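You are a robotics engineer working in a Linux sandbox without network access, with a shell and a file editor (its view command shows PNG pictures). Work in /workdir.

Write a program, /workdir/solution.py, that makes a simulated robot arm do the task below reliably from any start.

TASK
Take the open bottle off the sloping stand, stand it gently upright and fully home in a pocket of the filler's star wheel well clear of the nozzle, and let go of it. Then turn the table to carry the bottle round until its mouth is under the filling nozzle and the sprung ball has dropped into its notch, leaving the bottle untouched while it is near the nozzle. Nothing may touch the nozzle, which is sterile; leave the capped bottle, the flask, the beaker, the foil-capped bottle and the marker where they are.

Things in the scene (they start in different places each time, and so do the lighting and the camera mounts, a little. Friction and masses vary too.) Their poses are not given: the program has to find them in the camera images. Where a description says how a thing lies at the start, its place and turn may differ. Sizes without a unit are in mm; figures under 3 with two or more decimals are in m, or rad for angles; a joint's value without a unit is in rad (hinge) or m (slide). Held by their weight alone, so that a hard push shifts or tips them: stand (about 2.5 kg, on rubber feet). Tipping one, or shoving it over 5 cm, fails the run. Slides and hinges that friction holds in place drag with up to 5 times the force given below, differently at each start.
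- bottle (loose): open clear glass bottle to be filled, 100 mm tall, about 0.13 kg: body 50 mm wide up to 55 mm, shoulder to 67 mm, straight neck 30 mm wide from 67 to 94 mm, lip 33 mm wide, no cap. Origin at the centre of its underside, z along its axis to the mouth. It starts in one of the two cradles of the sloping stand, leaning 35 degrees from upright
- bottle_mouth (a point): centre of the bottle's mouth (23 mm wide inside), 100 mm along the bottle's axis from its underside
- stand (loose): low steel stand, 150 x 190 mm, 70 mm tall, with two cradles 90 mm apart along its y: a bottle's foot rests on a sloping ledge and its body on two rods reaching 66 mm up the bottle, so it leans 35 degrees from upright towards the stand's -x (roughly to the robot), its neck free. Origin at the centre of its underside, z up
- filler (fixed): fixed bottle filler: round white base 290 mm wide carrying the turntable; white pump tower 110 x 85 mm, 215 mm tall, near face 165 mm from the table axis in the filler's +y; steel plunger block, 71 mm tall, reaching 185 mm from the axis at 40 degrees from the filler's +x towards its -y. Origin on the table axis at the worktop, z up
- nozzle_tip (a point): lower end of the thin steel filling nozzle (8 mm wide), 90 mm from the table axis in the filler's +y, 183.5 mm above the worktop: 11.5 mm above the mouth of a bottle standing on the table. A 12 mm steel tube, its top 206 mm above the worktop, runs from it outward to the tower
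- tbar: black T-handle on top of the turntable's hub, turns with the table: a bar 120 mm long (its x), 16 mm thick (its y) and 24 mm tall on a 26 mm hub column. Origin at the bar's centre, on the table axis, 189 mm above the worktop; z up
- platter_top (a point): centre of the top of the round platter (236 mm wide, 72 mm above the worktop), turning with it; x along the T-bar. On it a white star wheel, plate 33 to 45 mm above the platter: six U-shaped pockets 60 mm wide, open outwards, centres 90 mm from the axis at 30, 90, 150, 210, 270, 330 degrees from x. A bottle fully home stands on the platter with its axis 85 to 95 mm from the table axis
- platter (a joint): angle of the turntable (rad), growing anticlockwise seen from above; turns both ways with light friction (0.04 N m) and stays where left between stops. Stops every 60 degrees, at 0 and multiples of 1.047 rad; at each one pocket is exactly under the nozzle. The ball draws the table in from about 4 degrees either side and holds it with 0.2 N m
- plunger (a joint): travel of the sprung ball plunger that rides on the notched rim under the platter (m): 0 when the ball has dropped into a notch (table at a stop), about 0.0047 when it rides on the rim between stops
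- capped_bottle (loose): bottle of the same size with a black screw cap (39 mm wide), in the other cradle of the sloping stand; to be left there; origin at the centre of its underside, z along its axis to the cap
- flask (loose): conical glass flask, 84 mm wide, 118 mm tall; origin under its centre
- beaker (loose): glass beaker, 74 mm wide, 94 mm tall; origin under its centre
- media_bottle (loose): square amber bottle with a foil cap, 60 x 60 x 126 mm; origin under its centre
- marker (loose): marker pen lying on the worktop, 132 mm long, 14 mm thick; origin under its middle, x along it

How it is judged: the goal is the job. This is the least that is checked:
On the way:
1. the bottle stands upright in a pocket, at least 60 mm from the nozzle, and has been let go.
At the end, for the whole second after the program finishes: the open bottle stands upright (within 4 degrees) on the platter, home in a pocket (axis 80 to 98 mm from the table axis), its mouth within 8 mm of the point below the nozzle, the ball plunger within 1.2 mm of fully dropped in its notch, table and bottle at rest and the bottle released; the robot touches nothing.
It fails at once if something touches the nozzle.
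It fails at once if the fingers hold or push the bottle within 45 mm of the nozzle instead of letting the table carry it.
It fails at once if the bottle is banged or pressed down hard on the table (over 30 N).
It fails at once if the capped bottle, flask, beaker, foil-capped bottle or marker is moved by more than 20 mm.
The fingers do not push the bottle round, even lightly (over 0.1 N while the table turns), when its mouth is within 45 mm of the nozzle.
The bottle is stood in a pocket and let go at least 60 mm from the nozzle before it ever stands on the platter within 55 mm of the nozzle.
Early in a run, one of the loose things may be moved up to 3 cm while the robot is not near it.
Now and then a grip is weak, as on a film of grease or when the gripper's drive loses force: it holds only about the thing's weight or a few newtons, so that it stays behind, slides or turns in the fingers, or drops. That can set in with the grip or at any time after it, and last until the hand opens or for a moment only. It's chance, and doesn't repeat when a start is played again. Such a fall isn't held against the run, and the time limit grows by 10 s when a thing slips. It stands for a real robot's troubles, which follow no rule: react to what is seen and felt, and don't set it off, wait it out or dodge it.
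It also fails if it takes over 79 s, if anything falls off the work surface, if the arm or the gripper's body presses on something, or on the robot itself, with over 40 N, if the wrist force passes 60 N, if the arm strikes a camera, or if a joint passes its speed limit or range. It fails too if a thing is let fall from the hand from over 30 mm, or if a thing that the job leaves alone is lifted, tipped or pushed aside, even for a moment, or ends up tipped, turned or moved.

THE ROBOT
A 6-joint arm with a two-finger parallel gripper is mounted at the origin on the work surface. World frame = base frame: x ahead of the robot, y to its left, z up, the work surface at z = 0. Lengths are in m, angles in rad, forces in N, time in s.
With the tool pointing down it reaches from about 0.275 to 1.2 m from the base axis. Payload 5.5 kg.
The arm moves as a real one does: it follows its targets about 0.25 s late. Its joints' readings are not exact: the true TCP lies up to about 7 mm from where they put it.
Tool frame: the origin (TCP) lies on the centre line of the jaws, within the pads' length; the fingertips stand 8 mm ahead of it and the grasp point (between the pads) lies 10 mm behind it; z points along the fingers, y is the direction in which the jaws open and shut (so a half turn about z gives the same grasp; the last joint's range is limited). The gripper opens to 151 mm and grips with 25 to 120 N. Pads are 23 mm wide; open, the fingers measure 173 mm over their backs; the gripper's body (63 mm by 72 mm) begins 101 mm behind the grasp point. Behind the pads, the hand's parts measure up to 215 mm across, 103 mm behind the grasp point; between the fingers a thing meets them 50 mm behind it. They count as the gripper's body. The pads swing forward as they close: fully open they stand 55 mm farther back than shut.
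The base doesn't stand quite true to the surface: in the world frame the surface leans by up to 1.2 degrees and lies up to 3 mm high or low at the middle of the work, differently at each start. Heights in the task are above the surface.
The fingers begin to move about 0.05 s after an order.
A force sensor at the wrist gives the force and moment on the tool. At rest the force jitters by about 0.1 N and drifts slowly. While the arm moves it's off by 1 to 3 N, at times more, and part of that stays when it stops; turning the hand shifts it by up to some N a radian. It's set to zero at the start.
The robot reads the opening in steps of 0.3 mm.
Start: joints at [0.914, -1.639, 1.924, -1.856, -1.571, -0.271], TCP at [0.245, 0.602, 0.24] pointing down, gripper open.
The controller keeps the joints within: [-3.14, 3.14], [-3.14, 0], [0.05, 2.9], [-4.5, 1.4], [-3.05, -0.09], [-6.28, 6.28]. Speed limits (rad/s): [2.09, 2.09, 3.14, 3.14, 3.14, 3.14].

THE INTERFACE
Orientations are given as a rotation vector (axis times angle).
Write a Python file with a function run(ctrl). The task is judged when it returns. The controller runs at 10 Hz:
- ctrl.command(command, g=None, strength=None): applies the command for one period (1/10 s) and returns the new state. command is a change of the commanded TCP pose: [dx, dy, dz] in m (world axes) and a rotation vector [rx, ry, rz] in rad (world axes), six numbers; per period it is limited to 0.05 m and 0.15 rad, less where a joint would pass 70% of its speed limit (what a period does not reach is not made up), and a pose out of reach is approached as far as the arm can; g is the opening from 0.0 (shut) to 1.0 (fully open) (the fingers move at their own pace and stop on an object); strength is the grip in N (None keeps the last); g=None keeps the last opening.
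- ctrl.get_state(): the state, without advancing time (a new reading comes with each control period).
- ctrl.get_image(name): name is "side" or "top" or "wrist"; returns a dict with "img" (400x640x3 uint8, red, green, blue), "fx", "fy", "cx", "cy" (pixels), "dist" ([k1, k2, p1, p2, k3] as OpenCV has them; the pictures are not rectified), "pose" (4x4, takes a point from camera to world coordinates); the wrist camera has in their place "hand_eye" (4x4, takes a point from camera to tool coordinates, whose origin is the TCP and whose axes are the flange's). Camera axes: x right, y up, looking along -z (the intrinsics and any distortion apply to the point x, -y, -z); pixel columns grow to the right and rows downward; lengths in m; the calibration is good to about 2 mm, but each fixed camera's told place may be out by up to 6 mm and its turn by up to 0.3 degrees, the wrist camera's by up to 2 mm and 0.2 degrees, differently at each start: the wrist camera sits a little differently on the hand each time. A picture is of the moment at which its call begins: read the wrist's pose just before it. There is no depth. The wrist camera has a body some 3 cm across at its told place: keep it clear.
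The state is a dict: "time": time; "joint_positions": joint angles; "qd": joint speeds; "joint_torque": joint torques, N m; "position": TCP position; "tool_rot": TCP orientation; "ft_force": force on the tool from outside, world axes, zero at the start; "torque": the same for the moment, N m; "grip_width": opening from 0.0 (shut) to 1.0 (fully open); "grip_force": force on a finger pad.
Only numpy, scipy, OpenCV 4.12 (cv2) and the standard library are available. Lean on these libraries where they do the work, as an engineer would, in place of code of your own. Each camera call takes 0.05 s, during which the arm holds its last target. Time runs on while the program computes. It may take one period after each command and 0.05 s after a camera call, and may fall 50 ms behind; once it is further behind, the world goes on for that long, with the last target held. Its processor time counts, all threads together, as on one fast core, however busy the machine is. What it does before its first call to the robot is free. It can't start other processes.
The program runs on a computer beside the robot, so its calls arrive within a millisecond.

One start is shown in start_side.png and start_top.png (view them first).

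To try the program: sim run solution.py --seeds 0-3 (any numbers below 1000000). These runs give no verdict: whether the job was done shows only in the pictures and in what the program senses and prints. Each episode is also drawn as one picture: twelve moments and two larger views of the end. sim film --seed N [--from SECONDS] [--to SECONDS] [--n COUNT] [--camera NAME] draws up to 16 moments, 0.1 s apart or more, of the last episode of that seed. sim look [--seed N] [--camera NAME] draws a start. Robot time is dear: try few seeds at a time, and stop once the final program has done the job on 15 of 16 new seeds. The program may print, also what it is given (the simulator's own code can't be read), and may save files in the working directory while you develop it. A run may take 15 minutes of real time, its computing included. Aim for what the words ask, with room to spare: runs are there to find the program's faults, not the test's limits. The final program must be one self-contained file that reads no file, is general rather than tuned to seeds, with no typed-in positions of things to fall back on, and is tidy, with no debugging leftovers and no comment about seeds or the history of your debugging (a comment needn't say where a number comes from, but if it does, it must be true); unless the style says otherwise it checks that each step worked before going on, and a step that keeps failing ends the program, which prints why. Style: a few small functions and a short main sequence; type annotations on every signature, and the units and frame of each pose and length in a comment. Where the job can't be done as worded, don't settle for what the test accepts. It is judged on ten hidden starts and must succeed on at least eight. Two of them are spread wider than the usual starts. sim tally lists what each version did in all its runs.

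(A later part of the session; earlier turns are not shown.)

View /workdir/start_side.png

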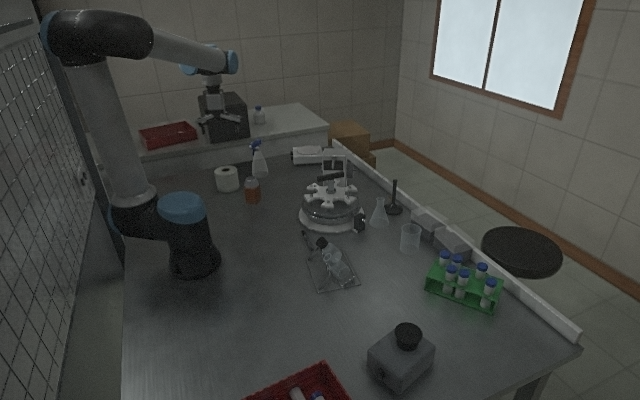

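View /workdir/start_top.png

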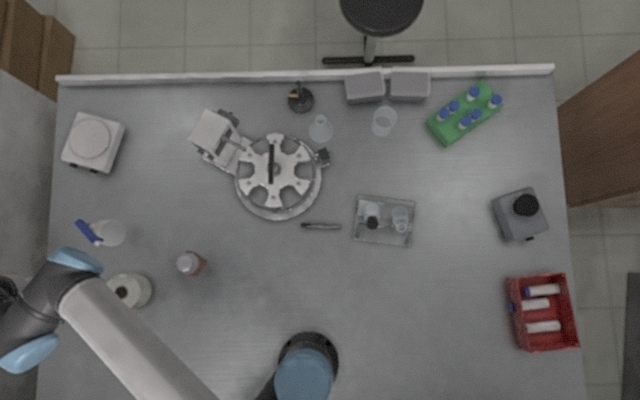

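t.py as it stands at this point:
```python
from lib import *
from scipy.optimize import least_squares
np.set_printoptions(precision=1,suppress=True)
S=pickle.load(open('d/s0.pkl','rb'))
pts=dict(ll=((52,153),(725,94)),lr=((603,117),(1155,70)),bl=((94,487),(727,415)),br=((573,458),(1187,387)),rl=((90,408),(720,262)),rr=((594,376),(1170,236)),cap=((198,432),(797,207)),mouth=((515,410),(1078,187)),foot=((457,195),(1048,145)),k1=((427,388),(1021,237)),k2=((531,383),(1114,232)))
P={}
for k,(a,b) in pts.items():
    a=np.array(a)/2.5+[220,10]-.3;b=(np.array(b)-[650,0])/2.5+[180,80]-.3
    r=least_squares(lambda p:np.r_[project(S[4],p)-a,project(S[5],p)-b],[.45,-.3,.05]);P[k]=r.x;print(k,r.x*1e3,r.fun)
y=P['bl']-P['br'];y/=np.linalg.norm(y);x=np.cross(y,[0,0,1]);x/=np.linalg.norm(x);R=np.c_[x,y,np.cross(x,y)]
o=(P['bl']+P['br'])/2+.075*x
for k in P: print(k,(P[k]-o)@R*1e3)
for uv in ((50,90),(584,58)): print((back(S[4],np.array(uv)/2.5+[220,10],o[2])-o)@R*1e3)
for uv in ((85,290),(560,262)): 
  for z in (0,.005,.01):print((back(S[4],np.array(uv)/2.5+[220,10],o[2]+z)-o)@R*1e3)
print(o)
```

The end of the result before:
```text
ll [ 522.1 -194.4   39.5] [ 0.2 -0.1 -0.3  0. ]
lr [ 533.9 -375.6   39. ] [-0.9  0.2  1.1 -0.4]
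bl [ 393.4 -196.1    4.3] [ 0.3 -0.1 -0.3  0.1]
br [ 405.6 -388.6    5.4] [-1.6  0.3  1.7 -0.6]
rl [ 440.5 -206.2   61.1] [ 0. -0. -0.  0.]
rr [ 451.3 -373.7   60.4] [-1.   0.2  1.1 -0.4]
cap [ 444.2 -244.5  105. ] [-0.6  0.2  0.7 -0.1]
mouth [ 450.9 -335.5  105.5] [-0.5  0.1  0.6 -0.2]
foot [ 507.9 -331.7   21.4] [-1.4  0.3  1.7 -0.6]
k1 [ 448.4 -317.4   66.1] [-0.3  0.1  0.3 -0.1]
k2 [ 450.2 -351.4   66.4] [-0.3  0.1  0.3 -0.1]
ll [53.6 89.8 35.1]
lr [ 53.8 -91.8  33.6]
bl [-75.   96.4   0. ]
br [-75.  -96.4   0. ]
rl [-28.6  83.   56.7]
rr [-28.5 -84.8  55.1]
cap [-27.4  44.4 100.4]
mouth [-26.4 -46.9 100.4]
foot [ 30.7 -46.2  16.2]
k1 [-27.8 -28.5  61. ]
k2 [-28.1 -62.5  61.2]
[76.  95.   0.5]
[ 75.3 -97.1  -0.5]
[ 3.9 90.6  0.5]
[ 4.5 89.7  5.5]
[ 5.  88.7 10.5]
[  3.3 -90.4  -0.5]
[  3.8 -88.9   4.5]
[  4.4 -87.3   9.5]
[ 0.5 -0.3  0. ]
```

```bash
cd /workdir; cat > percep.py <<'E'
from dataclasses import dataclass
from typing import Any, Callable, NamedTuple

import cv2
import numpy as np
from scipy.optimize import least_squares
from scipy.spatial.transform import Rotation

Array = np.ndarray
Pose = np.ndarray  # 4x4; takes a point from the named thing's frame to the world, in m
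UP = np.array([0.0, 0.0, 1.0])

# Bottle frame: origin under its centre, z to the mouth (m).
BOTTLE_HEIGHT = 0.100
LIP_HEIGHT = 0.097
LIP_WIDTH = 0.033
# Stand frame: origin under its centre, z up (m, rad).
LEAN = np.radians(35)
CRADLE_FOOT = np.array([0.0307, 0.045, 0.0212])  # underside of the bottle in the +y cradle
# Filler frame: origin on the table axis at the worktop, z up, nozzle in +y (m).
PLATTER_Z = 0.072
WHEEL_Z = (0.105, 0.117)
TBAR_Z = 0.189
POCKET_RADIUS = 0.090
MAX_OPENING = 0.151


class Failure(Exception):
    """A step that could not be done; the message says why."""


# ---------------------------------------------------------------- geometry

def pose(position: Any = (0, 0, 0), rotvec: Any = (0, 0, 0)) -> Pose:
    """Pose from a position (m) and a rotation vector (rad)."""
    result = np.eye(4)
    result[:3, :3] = cv2.Rodrigues(np.array(rotvec, float))[0]
    result[:3, 3] = position
    return result


def spin(angle: float) -> Pose:
    """Turn about z (rad)."""
    return pose(rotvec=angle * UP)


def apply(frame: Pose, points: Any) -> Array:
    """Points (..., 3) given in a frame, expressed in its parent (m)."""
    return np.asarray(points) @ frame[:3, :3].T + frame[:3, 3]


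def heading(vector: Array) -> float:
    """Direction of a vector seen from above (rad)."""
    return float(np.arctan2(vector[1], vector[0]))


def wrap(angle: Any, period: float = 2 * np.pi) -> Any:
    """Angle (rad) brought to within half a period of zero."""
    return (angle + period / 2) % period - period / 2


# ---------------------------------------------------------------- pictures

@dataclass
class View:
    """A picture with its calibration."""
    camera: Pose     # x right, y up, looking along -z
    focal: Array     # px
    centre: Array    # px
    radial: float    # first radial distortion coefficient
    layers: Array    # rows x columns x (log brightness, green tint, 1 where unobstructed)

    def project(self, points: Array) -> Array:
        """Pixels (..., 2) of world points (..., 3) in m."""
        local = (points - self.camera[:3, 3]) @ self.camera[:3, :3]
        flat = local[..., :2] / np.minimum(local[..., 2:], -1e-3) * [-1, 1]
        square = np.minimum((flat ** 2).sum(-1, keepdims=True), 2.0)
        return flat * (1 + self.radial * square) * self.focal + self.centre

    def read(self, pixels: Array) -> Array:
        """The layers, interpolated at pixels (rows, columns, 2); zero outside the picture."""
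        return cv2.remap(self.layers, pixels.astype(np.float32), None, cv2.INTER_LINEAR)


def make_view(shot: dict, camera: Pose) -> View:
    """View from a camera call. Glass is faint in brightness but slightly greener than steel."""
    rgb = shot["img"].astype(np.float32)
    grey = cv2.GaussianBlur(rgb.mean(2), (0, 0), 0.6) + 10
    green = rgb[..., 1] - (rgb[..., 0] + rgb[..., 2]) / 2
    tint = cv2.GaussianBlur(green / grey, (0, 0), 1.2)
    layers = np.dstack([np.log(grey), tint, np.ones_like(grey)])
    return View(camera, np.array([shot["fx"], shot["fy"]]), np.array([shot["cx"], shot["cy"]]),
                float(shot["dist"][0]), layers)


def mask_fingers(view: View, tool: Pose, opening: float) -> None:
    """Mark what the fingers hide in a wrist view; opening in m."""
    reach = 0.008 - 0.055 * (1 - np.sqrt(1 - (opening / 0.16) ** 2)) / 0.67
    tips = [[0.013, side * (opening / 2 - 0.002), reach + 0.002] for side in (-1, 1)]
    (left, row), (right, _) = view.project(apply(tool, tips)).astype(int)
    view.layers[row:, :left, 2] = 0
    view.layers[row:, right:, 2] = 0
    view.layers[row + 50:, :, 2] = 0


# ---------------------------------------------------------------- outlines of the things

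class Shape(NamedTuple):
    """Edges to be looked for in a picture."""
    look: str                                 # "dark" or "glass" inside, or "any"
    edges: Callable[[View, Pose], Array]      # segments (n, 2, 3) in the thing's frame, m


def rings(*profile: tuple[float, float]) -> Array:
    """Points on circles about z, each given as (radius, height) in m."""
    angle = np.linspace(0, 2 * np.pi, 36, endpoint=False)
    return np.vstack([np.c_[r * np.cos(angle), r * np.sin(angle), np.full(36, z)]
                      for r, z in profile])


def chain(points: Any) -> Array:
    """Segments (n, 2, 3) joining consecutive points."""
    points = np.asarray(points, float)
    return np.stack([points[:-1], points[1:]], 1)


def solid(look: str, *pieces: Array) -> Shape:
    """Silhouette of a thing made of convex pieces, each a set of points (m)."""
    def edges(view: View, frame: Pose) -> Array:
        pixels = [view.project(apply(frame, piece)).astype(np.float32) for piece in pieces]
        hulls = [cv2.convexHull(p, returnPoints=False).ravel() for p in pixels]
        found = []
        for piece, own, hull in zip(pieces, pixels, hulls):
            others = [p[h] for p, h in zip(pixels, hulls) if p is not own]
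            for a, b in zip(hull, np.roll(hull, -1)):
                middle = ((own[a] + own[b]) / 2).tolist()
                if all(cv2.pointPolygonTest(other, middle, False) <= 0 for other in others):
                    found.append(piece[[a, b]])
        return np.array(found)
    return Shape(look, edges)


def lines(*polylines: Any) -> Shape:
    """Fixed edges, as lists of points (m)."""
    segments = np.vstack([chain(points) for points in polylines])
    return Shape("any", lambda view, frame: segments)


def wheel_outline() -> Array:
    """Corners (n, 2) of the star wheel in the platter's frame, anticlockwise (m)."""
    side = np.array([0.0605 + 0.013j, 0.0775 + 0.029j, 0.104 + 0.0315j, 0.1125 + 0.0355j])
    sector = np.r_[side[::-1].conj(), side, 0.118 * np.exp(1j * np.pi / 6)]
    corners = np.concatenate([sector * np.exp(1j * np.radians(a)) for a in range(30, 360, 60)])
    return np.c_[corners.real, corners.imag]


def wheel_edges(view: View, frame: Pose) -> Array:
    """The wheel's silhouette: the plate's lower edge where its side shows, else the upper."""
    corners = wheel_outline()
    segments = chain(np.c_[np.vstack([corners, corners[:1]]), np.zeros(len(corners) + 1)])
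    outward = np.cross(segments[:, 1] - segments[:, 0], UP)
    eye = apply(np.linalg.inv(frame), view.camera[:3, 3])
    shows = ((eye - segments[:, 0]) * outward).sum(1) > 0
    segments[..., 2] = np.where(shows, *WHEEL_Z)[:, None]
    return segments


BOTTLE = solid("glass", rings((0.025, 0.0), (0.025, 0.055), (0.015, 0.067)),
               rings((0.015, 0.067), (0.015, 0.094)), rings((0.0165, 0.094), (0.0165, 0.1)))
CAP = solid("dark", rings((0.0195, 0.084), (0.0195, 0.102)))
STAND = lines([(0.075, 0.095, 0.005), (-0.075, 0.095, 0.005), (-0.075, -0.095, 0.005),
               (0.075, -0.095, 0.005)],
              [(0.004, 0.09, 0.005), (0.0537, 0.09, 0.0393), (0.0537, -0.09, 0.0393),
               (0.004, -0.09, 0.005)])
WHEEL = Shape("any", wheel_edges)
TBAR = solid("dark", np.array([(x * (0.06 - cut), y * (0.008 - cut), TBAR_Z + z * (0.010 + cut))
                               for x in (-1, 1) for y in (-1, 1) for z in (-1, 1)
                               for cut in (0.0, 0.002)]))
TOWER = lines([(0.055, 0.25, 0.215), (0.055, 0.165, 0.215), (-0.055, 0.165, 0.215),
               (-0.055, 0.25, 0.215)])
TUBE = solid("any", rings((0.006, 0.095), (0.006, 0.15))[:, [0, 2, 1]] + 0.2 * UP)


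# ---------------------------------------------------------------- fitting outlines to pictures

Part = tuple[Shape, Pose]


def edge_samples(view: View, shape: Shape, frame: Pose, spacing: float = 3.0) -> Array:
    """Short steps (n, 2, 3) along a shape's edges, about `spacing` px apart, in its frame (m)."""
    segments = shape.edges(view, frame)
    ends = view.project(apply(frame, segments))
    along = np.r_[0, np.cumsum(np.linalg.norm(ends[:, 1] - ends[:, 0], axis=1))]
    place = np.interp(np.arange(spacing / 2, along[-1], spacing), along, np.arange(len(along)))
    start, end = segments[place.astype(int)].transpose(1, 0, 2)
    point = start + (end - start) * (place % 1)[:, None]
    return np.stack([point, point + 0.01 * (end - start)], 1)


def edge_response(view: View, look: str, samples: Array, reach: int) -> tuple[Array, Array, Array]:
    """Edge strength (n, 2 * reach + 1) across world samples, with their pixels and normals."""
    ends = view.project(samples)
    tangent = ends[:, 1] - ends[:, 0]
    tangent /= np.linalg.norm(tangent, axis=1, keepdims=True) + 1e-12
    normal = tangent[:, ::-1] * [1, -1]
    across = ends[:, :1] + np.arange(-reach - 1, reach + 2)[:, None] * normal[:, None]
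    strip = sum(view.read(across + k * tangent[:, None]) for k in (-1.5, 0, 1.5)) / 3
    step = strip[:, 2:] - strip[:, :-2]
    strength = {"dark": step[..., 0] / 0.1, "glass": -step[..., 1] / 0.004,
                "any": np.abs(step[..., 0]) / 0.06}[look]
    return strength * (strip[..., 2].min(1, keepdims=True) > 0.999), ends[:, 0], normal


def support(view: View, shape: Shape, frames: list[Pose], reach: int = 1) -> Array:
    """How well the picture bears out a shape (about 0 to 1) at each of some similar poses."""
    samples = edge_samples(view, shape, frames[len(frames) // 2])
    samples = samples[::max(1, len(samples) // 60)]
    world = np.vstack([apply(frame, samples) for frame in frames])
    strength = np.vstack([edge_response(view, shape.look, world[i:i + 30000], reach)[0]
                          for i in range(0, len(world), 30000)])
    return np.tanh(strength.max(1)).reshape(len(frames), -1).mean(1)


def match_edges(view: View, shape: Shape, frame: Pose, reach: int) -> Callable[[Pose], Array]:
    """Find a shape's edges within `reach` px; gives the weighted misfit (px) at any pose."""
    samples = edge_samples(view, shape, frame)
    strength, pixel, normal = edge_response(view, shape.look, apply(frame, samples), reach + 1)
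    offsets = np.arange(-reach, reach + 1)
    peak = (strength[:, 1:-1] * np.exp(-0.5 * (offsets / reach) ** 2)).argmax(1)
    before, top, after = (strength[np.arange(len(peak)), peak + k] for k in range(3))
    shift = offsets[peak] + np.clip((after - before) / (2 * np.maximum(
        2 * top - before - after, 1e-6)), -1, 1)
    target = pixel + shift[:, None] * normal
    weight = np.tanh(np.maximum(top, 0))
    return lambda at: weight * ((view.project(apply(at, samples[:, 0])) - target) * normal).sum(1)


def fit(views: list[View], parts: Callable[[Array], list[Part]], spread: Any,
        reaches: tuple[int, ...] = (7, 4, 2, 2)) -> Array:
    """Parameters that best lay the parts' outlines on the pictures.

    They start at zero and are expected within `spread` of it.
    """
    spread = np.asarray(spread, float)
    scaled = np.zeros(len(spread))
    for reach in reaches:
        matches = [(i, match_edges(view, shape, frame, reach)) for view in views
                   for i, (shape, frame) in enumerate(parts(scaled * spread))]

        def misfit(trial: Array) -> Array:
            placed = parts(trial * spread)
            errors = np.concatenate([match(placed[i][1]) for i, match in matches]) / (reach / 3)
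            return np.r_[np.sign(errors) * np.sqrt(np.log1p(errors ** 2)), trial]

        scaled = least_squares(misfit, scaled, method="lm", max_nfev=50, ftol=1e-3).x
    return scaled * spread


def nudged(frame: Pose, change: Array, pivot_z: float) -> Pose:
    """Frame shifted (m) and turned (rad) in its own axes, about the point at pivot_z (m)."""
    return frame @ pose(change[:3] + pivot_z * UP, change[3:6]) @ pose(-pivot_z * UP)


def plan_view(view: View, height: float, centre: Array, half: float,
              cell: float) -> tuple[Array, Array]:
    """Layers on a level square at a world height (m), and the world point of each cell."""
    steps = np.arange(-half, half, cell)
    x, y = np.meshgrid(centre[0] + steps, centre[1] + steps)
    points = np.dstack([x, y, np.full_like(x, height)])
    return view.read(view.project(points)), points


def peaks(score: Array, count: int, radius: int) -> list[tuple[int, int]]:
    """Row and column of the highest points of a map, at least `radius` cells apart."""
    score, found = score.copy(), []
    for _ in range(count):
        column, row = cv2.minMaxLoc(score)[3]
        found.append((row, column))
        cv2.circle(score, (column, row), radius, float(score.min()), -1)
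    return found


# ---------------------------------------------------------------- the filler

class Filler(NamedTuple):
    frame: Pose    # the fixed part
    angle: float   # of the platter in that frame, rad

    @property
    def platter(self) -> Pose:
        """The filler's frame turned with the table: x along the T-bar."""
        return self.frame @ spin(self.angle)


def find_filler(top: View) -> Filler:
    """Rough pose from the top camera: the star wheel first, then the T-bar and the tower."""
    cell = 0.004
    layers, points = plan_view(top, WHEEL_Z[1], np.array([0.55, 0.0]), 0.64, cell)
    detail = layers[..., 0] - cv2.GaussianBlur(layers[..., 0], (0, 0), 4)
    detail = np.tanh(detail / 0.1)
    candidates = []
    for angle in np.radians(np.arange(0, 60, 5)):
        star = np.zeros((61, 61), np.float32)
        corners = wheel_outline() @ spin(angle)[:2, :2].T / cell + 30
        cv2.fillPoly(star, [np.round(corners * 16).astype(np.int32)], 1, shift=4)
        star -= cv2.GaussianBlur(star, (0, 0), 4)
        score = cv2.matchTemplate(detail, star, cv2.TM_CCOEFF_NORMED)
        for row, column in peaks(score, 1, 1):
            base = pose(points[row + 30, column + 30] * [1, 1, 0])
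            bars = [wrap(angle + k * np.pi / 3, np.pi) for k in range(3)]
            seen = support(top, TBAR, [base @ spin(bar) for bar in bars], 2)
            candidates.append((score[row, column] + 0.5 * seen.max(), base, bars[seen.argmax()]))
    _, base, bar = max(candidates, key=lambda c: c[0])
    yaws = np.radians(np.arange(-180, 180, 2))
    frames = [base @ spin(yaw) for yaw in yaws]
    yaw = yaws[(support(top, TOWER, frames) + 0.5 * support(top, TUBE, frames)).argmax()]
    return Filler(base @ spin(yaw), wrap(bar - yaw, np.pi))


def fit_filler(views: list[View], guess: Filler, spread: Any, reaches: tuple[int, ...]) -> Filler:
    """Refined filler; spread: expected error in x, y, z (m), tilts, yaw and T-bar (rad)."""
    def changed(change: Array) -> Filler:
        return Filler(nudged(guess.frame, change, WHEEL_Z[1]), guess.angle + change[6] - change[5])

    def parts(change: Array) -> list[Part]:
        filler = changed(change)
        platter = filler.platter
        return [(WHEEL, platter), (TBAR, platter), (TOWER, filler.frame), (TUBE, filler.frame)]

    return changed(fit(views, parts, spread, reaches))


# ---------------------------------------------------------------- the stand

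class Stand(NamedTuple):
    frame: Pose
    side: int      # +1 if the open bottle is in the +y cradle, else -1

    def cradle(self, side: int) -> Pose:
        """Pose of a bottle lying in the cradle on that side."""
        return self.frame @ pose(CRADLE_FOOT * [1, side, 1], (0, -LEAN, 0))

    def parts(self) -> list[Part]:
        return [(STAND, self.frame), (CAP, self.cradle(-self.side)),
                (BOTTLE, self.cradle(self.side))]


def find_stands(view: View, centre: Array, half: float, filler: Filler) -> list[Stand]:
    """Likely stands within `half` (m) of a world point, best first, each built on a black cap."""
    cell = 0.003
    cap_height = apply(Stand(pose(), 1).cradle(1), 0.093 * UP)[2]
    layers, points = plan_view(view, cap_height, centre, half, cell)
    grey = cv2.GaussianBlur(layers[..., 0], (0, 0), 1)
    around = [np.roll(grey, (round(10 * np.sin(a)), round(10 * np.cos(a))), (0, 1))
              for a in np.arange(12) * np.pi / 6]
    darkness = np.sort(around, 0)[1:4].mean(0) - cv2.blur(grey, (8, 8))
    darkness[cv2.erode(layers[..., 2], np.ones((15, 15))) < 1] = 0
    darkness[np.linalg.norm(points[..., :2] - filler.frame[:2, 3], axis=2) < 0.19] = 0
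    found = []
    for row, column in peaks(darkness, 4, 10):
        cap = points[row, column]
        for side in (-1, 1):
            offset = apply(Stand(pose(), side).cradle(-side), 0.093 * UP)
            frames = [pose(cap) @ spin(heading(cap) + turn) @ pose(-offset)
                      for turn in np.radians(np.arange(-75, 76, 2.5))]
            score = support(view, STAND, frames, 2)
            stand = Stand(frames[score.argmax()], side)
            glass = support(view, BOTTLE, [stand.cradle(side)], 2)[0]
            found.append((score.max() + 0.3 * glass + min(darkness[row, column], 0.4), stand))
    found.sort(key=lambda c: -c[0])
    if DEBUG: print('   cands',[round(float(s),2) for s,_ in found])
    return [stand for _, stand in found]


def fit_stand(views: list[View], guess: Stand, reaches: tuple[int, ...]) -> Stand:
    """Refined stand pose."""
    def changed(change: Array) -> Stand:
        return Stand(nudged(guess.frame, change, 0.05), guess.side)

    spread = [0.01, 0.01, 0.005, 0.008, 0.008, 0.06]
    return changed(fit(views, lambda change: changed(change).parts(), spread, reaches))
DEBUG=True
E
cat > dev.py <<'E'
import cv2,numpy as np
def draw(P,img,view,parts,s=2,crop=None):
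    I=cv2.resize(np.ascontiguousarray(img[...,::-1]),None,fx=s,fy=s,interpolation=cv2.INTER_CUBIC)
    I[cv2.resize(view.layers[...,2],None,fx=s,fy=s)<.5]//=2
    for sh,T in parts:
        uv=view.project(P.apply(T,P.edge_samples(view,sh,T,4)[:,0]))
        for u in (uv+.5)*s-.5: cv2.circle(I,tuple(np.round(u*8).astype(int).tolist()),6,{'dark':(0,255,255),'glass':(255,0,255),'any':(0,0,255)}[sh.look],-1,cv2.LINE_AA,3)
    if crop: I=I[crop[1]*s:crop[3]*s,crop[0]*s:crop[2]*s]
    return I
def tile(L,n,f='m.png'):
    L=L+[L[0]*0]*(-len(L)%n)
    cv2.imwrite(f,np.vstack([np.hstack(L[i:i+n]) for i in range(0,len(L),n)]))
def show(T):
    from scipy.spatial.transform import Rotation as R
    return '%s %s'%((T[:3,3]*1e3).round(1),R.from_matrix(T[:3,:3]).as_euler('ZYX',degrees=True).round(2))
E
cat > t.py <<'E'
import percep as P,pickle,glob,time,re
from dev import *
np.set_printoptions(suppress=True)
for f in re.findall(r'd/g_\S+',open('grab.log').read()):
    c=pickle.load(open(f,'rb'))['top'];t=time.time()
    v=P.make_view(c,c['pose']);F=P.find_filler(v);t1=time.time();S=P.find_stands(v,np.array([.55,0]),.66,F)[0]
    print(show(F.frame),np.degrees(F.angle).round(),show(S.frame),S.side,round(t1-t,2),round(time.time()-t1,2))
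A=[];B=[]
for f in sorted(glob.glob('d/s_*')):
    d=pickle.load(open(f,'rb'));c=d['top'];v=P.make_view(c,c['pose']);F=P.find_filler(v)
    V=[]
    for c in d['shots']:
        w=P.make_view(c,c['pose']);P.mask_fingers(w,c['pose']@np.linalg.inv(c['hand_eye']),.151);V.append(w)
    print(f)
    for k in (0,1):
        t=time.time()
        F=P.fit_filler([V[k]],F,[.01,.01,.005,.012,.012,.05,.05],(12,7,4,2,2))
        print('  F',show(F.frame),np.degrees(F.angle).round(2),time.time()-t,[P.support(V[k],s,[T])[0].round(2) for s,T in [(P.WHEEL,F.platter),(P.TBAR,F.platter),(P.TOWER,F.frame),(P.TUBE,F.frame)]])
        if k==0:A.append(draw(P,d['shots'][k]['img'],V[k],[(P.WHEEL,F.platter),(P.TBAR,F.platter),(P.TOWER,F.frame),(P.TUBE,F.frame)],crop=(40,0,520,300)))
    S=P.find_stands(V[2],d['cap'],.12,F)[0];print('  S',show(S.frame),S.side)
    for k in ([2],[3],[2,3]):
        t=time.time();S=P.fit_stand([V[i] for i in k],S,(7,4,2,2));print('  S',show(S.frame),show(S.cradle(S.side)@P.pose((0,0,.097))),round(time.time()-t,2),[P.support(V[k[0]],s,[T])[0].round(2) for s,T in S.parts()])
    for k in (2,3):B.append(draw(P,d['shots'][k]['img'],V[k],S.parts(),crop=(150,10,520,280)))
tile(A,2);tile(B,3,'m2.png')
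E
python3 t.py
```

View /workdir/m.png

View /workdir/m2.png

```text
   cands [1.54, 1.22, 1.22, 1.21, 1.19, 1.12, 1.1, 1.05]
[506.  28.   0.] [-42.   0.   0.] 42.0 [ 474.  -283.2    0. ] [4.32 0.   0.  ] -1 0.1 0.19
   cands [1.3, 1.19, 1.17, 1.15, 1.12, 1.12, 1.06, 0.99]
[498. 216.   0.] [2. 0. 0.] 23.0 [ 910.4 -208.8    0. ] [-62.63   0.     0.  ] -1 0.09 0.15
   cands [1.28, 1.19, 1.12, 1.08, 1.05, 1.01, 0.95, 0.92]
[482. 156.   0.] [-38.   0.   0.] 33.0 [ 428.7 -687.9    0. ] [-69.58   0.     0.  ] -1 0.08 0.15
   cands [1.33, 1.24, 1.23, 1.18, 1.16, 1.08, 1.06, 0.95]
[602. 140.   0.] [-14.   0.   0.] 14.0 [ 916.  -373.6    0. ] [-90.06   0.     0.  ] -1 0.09 0.15
   cands [1.28, 1.23, 1.19, 1.15, 1.09, 0.96, 0.9, 0.79]
[498. 120.   0.] [-40.   0.   0.] 35.0 [ 428.8 -685.     0. ] [-69.45   0.     0.  ] -1 0.08 0.13
   cands [1.58, 1.33, 1.31, 1.22, 1.07, 1.06, 1.05, 0.96]
[522. 200.   0.] [-30.   0.   0.] 15.0 [ 580.9 -282.8    0. ] [11.16  0.    0.  ] -1 0.06 0.12
   cands [1.58, 1.22, 1.17, 1.14, 1.1, 1.05, 1.03, 0.93]
[518. 120.   0.] [-26.   0.   0.] 51.0 [ 505.4 -221.4    0. ] [-26.21   0.     0.  ] -1 0.06 0.12
   cands [1.63, 1.38, 1.28, 1.19, 1.15, 1.13, 0.96, 0.96]
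[550. 284.   0.] [-32.   0.   0.] 22.0 [ 465.9 -345.9    0. ] [-14.07   0.     0.  ] 1 0.06 0.11
   cands [1.52, 1.21, 1.14, 1.04, 1.04, 1.04, 1.01, 0.89]
[586. 164.   0.] [-4.  0.  0.] 44.0 [ 481.1 -269.     0. ] [-19.75   0.     0.  ] -1 0.06 0.12
   cands [1.47, 1.25, 1.19, 1.16, 1.11, 1.09, 1.06, 1.03]
[606. 160.   0.] [-6.  0.  0.] 41.0 [ 465.  -326.1    0. ] [-20.96   0.     0.  ] -1 0.06 0.12
   cands [1.29, 1.21, 1.19, 1.16, 1.11, 1.11, 1.1, 1.0]
[538. 216.   0.] [-38.   0.   0.] 33.0 [ 899.2 -209.5    0. ] [-80.84   0.     0.  ] -1 0.06 0.12
   cands [1.25, 1.23, 1.22, 1.19, 1.12, 1.08, 1.05, 0.97]
[442.  64.   0.] [-40.   0.   0.] 15.0 [ 432.4 -696.2    0. ] [-59.88   0.     0.  ] -1 0.07 0.12
   cands [1.47, 1.21, 1.2, 1.08, 1.08, 1.05, 0.95, 0.91]
[598. 208.   0.] [-34.   0.   0.] 24.0 [ 621.9 -206.1    0. ] [2.25 0.   0.  ] 1 0.06 0.12
   cands [1.46, 1.3, 1.23, 1.19, 1.18, 1.14, 1.1, 1.0]
[578. 288.   0.] [-30.   0.   0.] 10.0 [ 548.  -445.3    0. ] [-3.08  0.    0.  ] 1 0.09 0.13
   cands [1.63, 1.28, 1.27, 1.25, 1.15, 1.14, 1.14, 1.01]
[578. 160.   0.] [0. 0. 0.] 35.0 [ 528.9 -274.5    0. ] [-9.76  0.    0.  ] 1 0.07 0.15
   cands [1.27, 1.26, 1.19, 1.15, 0.94, 0.93, 0.77, 0.74]
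[538. 284.   0.] [-40.   0.   0.] 30.0 [641.1 405.9   0. ] [-32.28   0.     0.  ] -1 0.08 0.15
d/s_27047419.pkl
  F [449.5  64.1  -4.8] [-42.26  -1.73   0.2 ] 17.65 0.07988142967224121 [np.float32(0.95), np.float32(1.0), np.float32(0.51), np.float32(0.86)]
  F [449.2  64.8  -5. ] [-42.27  -1.36  -1.95] 17.35 0.06444692611694336 [np.float32(0.74), np.float32(0.54), np.float32(0.0), np.float32(0.0)]
   cands [1.45, 0.88, 0.8, 0.66, 0.64, 0.6, 0.54, 0.44]
  S [ 537.1 -369.4    0. ] [-11.45   0.     0.  ] 1
  S [ 537.6 -369.6    6.8] [-13.23  -1.94   0.28] [ 520.2 -319.8  106.8] [-13.42 -36.94   0.34] 0.04 [np.float32(0.84), np.float32(0.99), np.float32(0.69)]
  S [ 535.8 -370.2    3.4] [-13.21  -0.89  -0.41] [ 520.5 -319.6  103.3] [-12.92 -35.89  -0.51] 0.04 [np.float32(0.84), np.float32(0.99), np.float32(0.83)]
  S [ 536.2 -370.     3.3] [-13.19  -1.21  -0.42] [ 520.3 -319.3  103.1] [-12.89 -36.21  -0.52] 0.06 [np.float32(0.85), np.float32(1.0), np.float32(0.68)]
d/s_29319720.pkl
  F [543.3 285.7   3.2] [-43.08  -0.42   1.41] 34.88 0.078338623046875 [np.float32(0.97), np.float32(0.99), np.float32(0.41), np.float32(0.61)]
  F [544.7 285.2   3.7] [-43.07   0.04   0.71] 34.71 0.05579566955566406 [np.float32(0.75), np.float32(0.93), np.float32(0.0), np.float32(0.0)]
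   cands [1.4, 0.97, 0.75, 0.56, 0.55, 0.52, 0.51, 0.48]
  S [ 619.3 -277.7    0. ] [6.64 0.   0.  ] 1
  S [ 617.8 -281.    -0.6] [ 6.99 -1.87  0.24] [ 584.4 -240.2   99.4] [  6.82 -36.87   0.3 ] 0.05 [np.float32(0.85), np.float32(0.85), np.float32(0.74)]
  S [ 618.5 -281.8   -1. ] [ 7.14 -1.04  0.79] [ 586.5 -241.8   99.8] [  6.59 -36.03   0.97] 0.04 [np.float32(0.89), np.float32(0.97), np.float32(0.75)]
  S [ 618.4 -281.4    0.1] [ 7.14 -1.25  0.83] [ 586.  -241.6  100.9] [  6.55 -36.25   1.03] 0.06 [np.float32(0.84), np.float32(0.97), np.float32(0.72)]
d/s_29345362.pkl
  F [502.2 209.8  -2.6] [3.75 0.89 0.03] 22.39 0.11499738693237305 [np.float32(0.96), np.float32(0.98), np.float32(0.49), np.float32(0.92)]
  F [504.5 212.2  -2.2] [ 3.75  0.84 -0.26] 22.23 0.09367227554321289 [np.float32(0.76), np.float32(0.97), np.float32(0.0), np.float32(0.0)]
   cands [1.44, 0.83, 0.56, 0.56, 0.54, 0.46, 0.46, 0.4]
  S [ 523.4 -418.3    0. ] [-35.2   0.    0. ] 1
  S [ 522.6 -418.2    6.2] [-36.44  -0.44  -1.1 ] [ 529.7 -365.2  105.8] [-35.66 -35.43  -1.34] 0.06 [np.float32(0.86), np.float32(0.97), np.float32(0.67)]
  S [ 521.7 -417.7    4.2] [-36.55   0.39  -0.71] [ 529.8 -366.1  104.4] [-36.06 -34.61  -0.86] 0.06 [np.float32(0.9), np.float32(0.98), np.float32(0.66)]
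  S [ 522.  -417.8    4. ] [-36.54   0.25  -0.78] [ 529.9 -366.   104.1] [-35.99 -34.74  -0.95] 0.08 [np.float32(0.86), np.float32(0.98), np.float32(0.66)]
d/s_30205209.pkl
  F [504.8 119.1  -0.1] [-39.38  -0.25  -0.16] 33.92 0.09865283966064453 [np.float32(0.97), np.float32(0.98), np.float32(0.54), np.float32(0.87)]
  F [504.4 120.   -0.1] [-39.38   0.23  -0.71] 34.29 0.08560800552368164 [np.float32(0.79), np.float32(0.95), np.float32(0.0), np.float32(0.0)]
   cands [1.45, 0.82, 0.71, 0.59, 0.58, 0.53, 0.48, 0.48]
  S [ 541.7 -201.3    0. ] [-5.35  0.    0.  ] 1
  S [ 540.3 -205.2    8. ] [-3.02 -0.48 -0.05] [ 516.9 -158.8  108.4] [ -2.98 -35.48  -0.06] 0.05 [np.float32(0.84), np.float32(0.99), np.float32(0.97)]
  S [ 539.2 -206.2    6.3] [-3.06  0.34 -0.4 ] [ 517.3 -159.2  106.8] [ -2.78 -34.66  -0.49] 0.04 [np.float32(0.91), np.float32(0.98), np.float32(0.98)]
  S [ 539.5 -205.8    6.2] [-3.04  0.14 -0.47] [ 517.2 -158.8  106.5] [ -2.71 -34.86  -0.57] 0.07 [np.float32(0.86), np.float32(0.99), np.float32(0.95)]
d/s_30379052.pkl
  F [603.9 155.5  -4.8] [-4.54  0.44 -0.6 ] 37.18 0.08498406410217285 [np.float32(0.95), np.float32(0.99), np.float32(0.46), np.float32(0.86)]
  F [603.4 156.2  -4.3] [-4.53  0.09 -1.21] 37.52 0.07864618301391602 [np.float32(0.71), np.float32(0.93), np.float32(0.0), np.float32(0.0)]
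   cands [1.31, 0.89, 0.66, 0.58, 0.58, 0.55, 0.46, 0.41]
  S [ 461.9 -339.2    0. ] [-22.25   0.     0.  ] -1
  S [ 464.  -338.4   10. ] [-21.12  -0.9   -0.41] [ 423.3 -370.2  110.6] [-20.82 -35.9   -0.51] 0.05 [np.float32(0.76), np.float32(0.98), np.float32(0.47)]
  S [ 461.8 -338.7    7.4] [-20.66  -0.24  -0.95] [ 422.8 -370.3  108.7] [-19.99 -35.24  -1.17] 0.05 [np.float32(0.84), np.float32(0.97), np.float32(0.55)]
  S [ 462.1 -338.6    6.9] [-20.64  -0.29  -0.8 ] [ 422.9 -370.4  108.1] [-20.08 -35.28  -0.98] 0.09 [np.float32(0.75), np.float32(0.98), np.float32(0.47)]
d/s_31054757.pkl
  F [571.5 278.9   2.9] [-31.1   -0.61   0.32] 14.87 0.12267851829528809 [np.float32(0.96), np.float32(0.98), np.float32(0.58), np.float32(0.89)]
  F [568.9 282.5  -1.2] [-31.1    0.51  -0.75] 14.98 0.09680390357971191 [np.float32(0.76), np.float32(0.98), np.float32(0.0), np.float32(0.0)]
   cands [1.42, 0.96, 0.92, 0.81, 0.79, 0.74, 0.61, 0.53]
  S [ 546.5 -455.6    0. ] [-3.76  0.    0.  ] 1
  S [ 547.4 -455.7    5.9] [-5.84 -0.53 -0.24] [ 526.3 -407.9  106.1] [ -5.68 -35.53  -0.29] 0.05 [np.float32(0.84), np.float32(0.99), np.float32(0.43)]
  S [ 545.4 -455.1    2.1] [-5.36 -0.17  0.18] [ 524.4 -408.2  102.8] [ -5.48 -35.17   0.22] 0.05 [np.float32(0.78), np.float32(0.97), np.float32(0.53)]
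  S [ 545.6 -455.     2.1] [-5.4  -0.26  0.11] [ 524.6 -408.   102.7] [ -5.48 -35.26   0.14] 0.06 [np.float32(0.82), np.float32(0.99), np.float32(0.48)]
```

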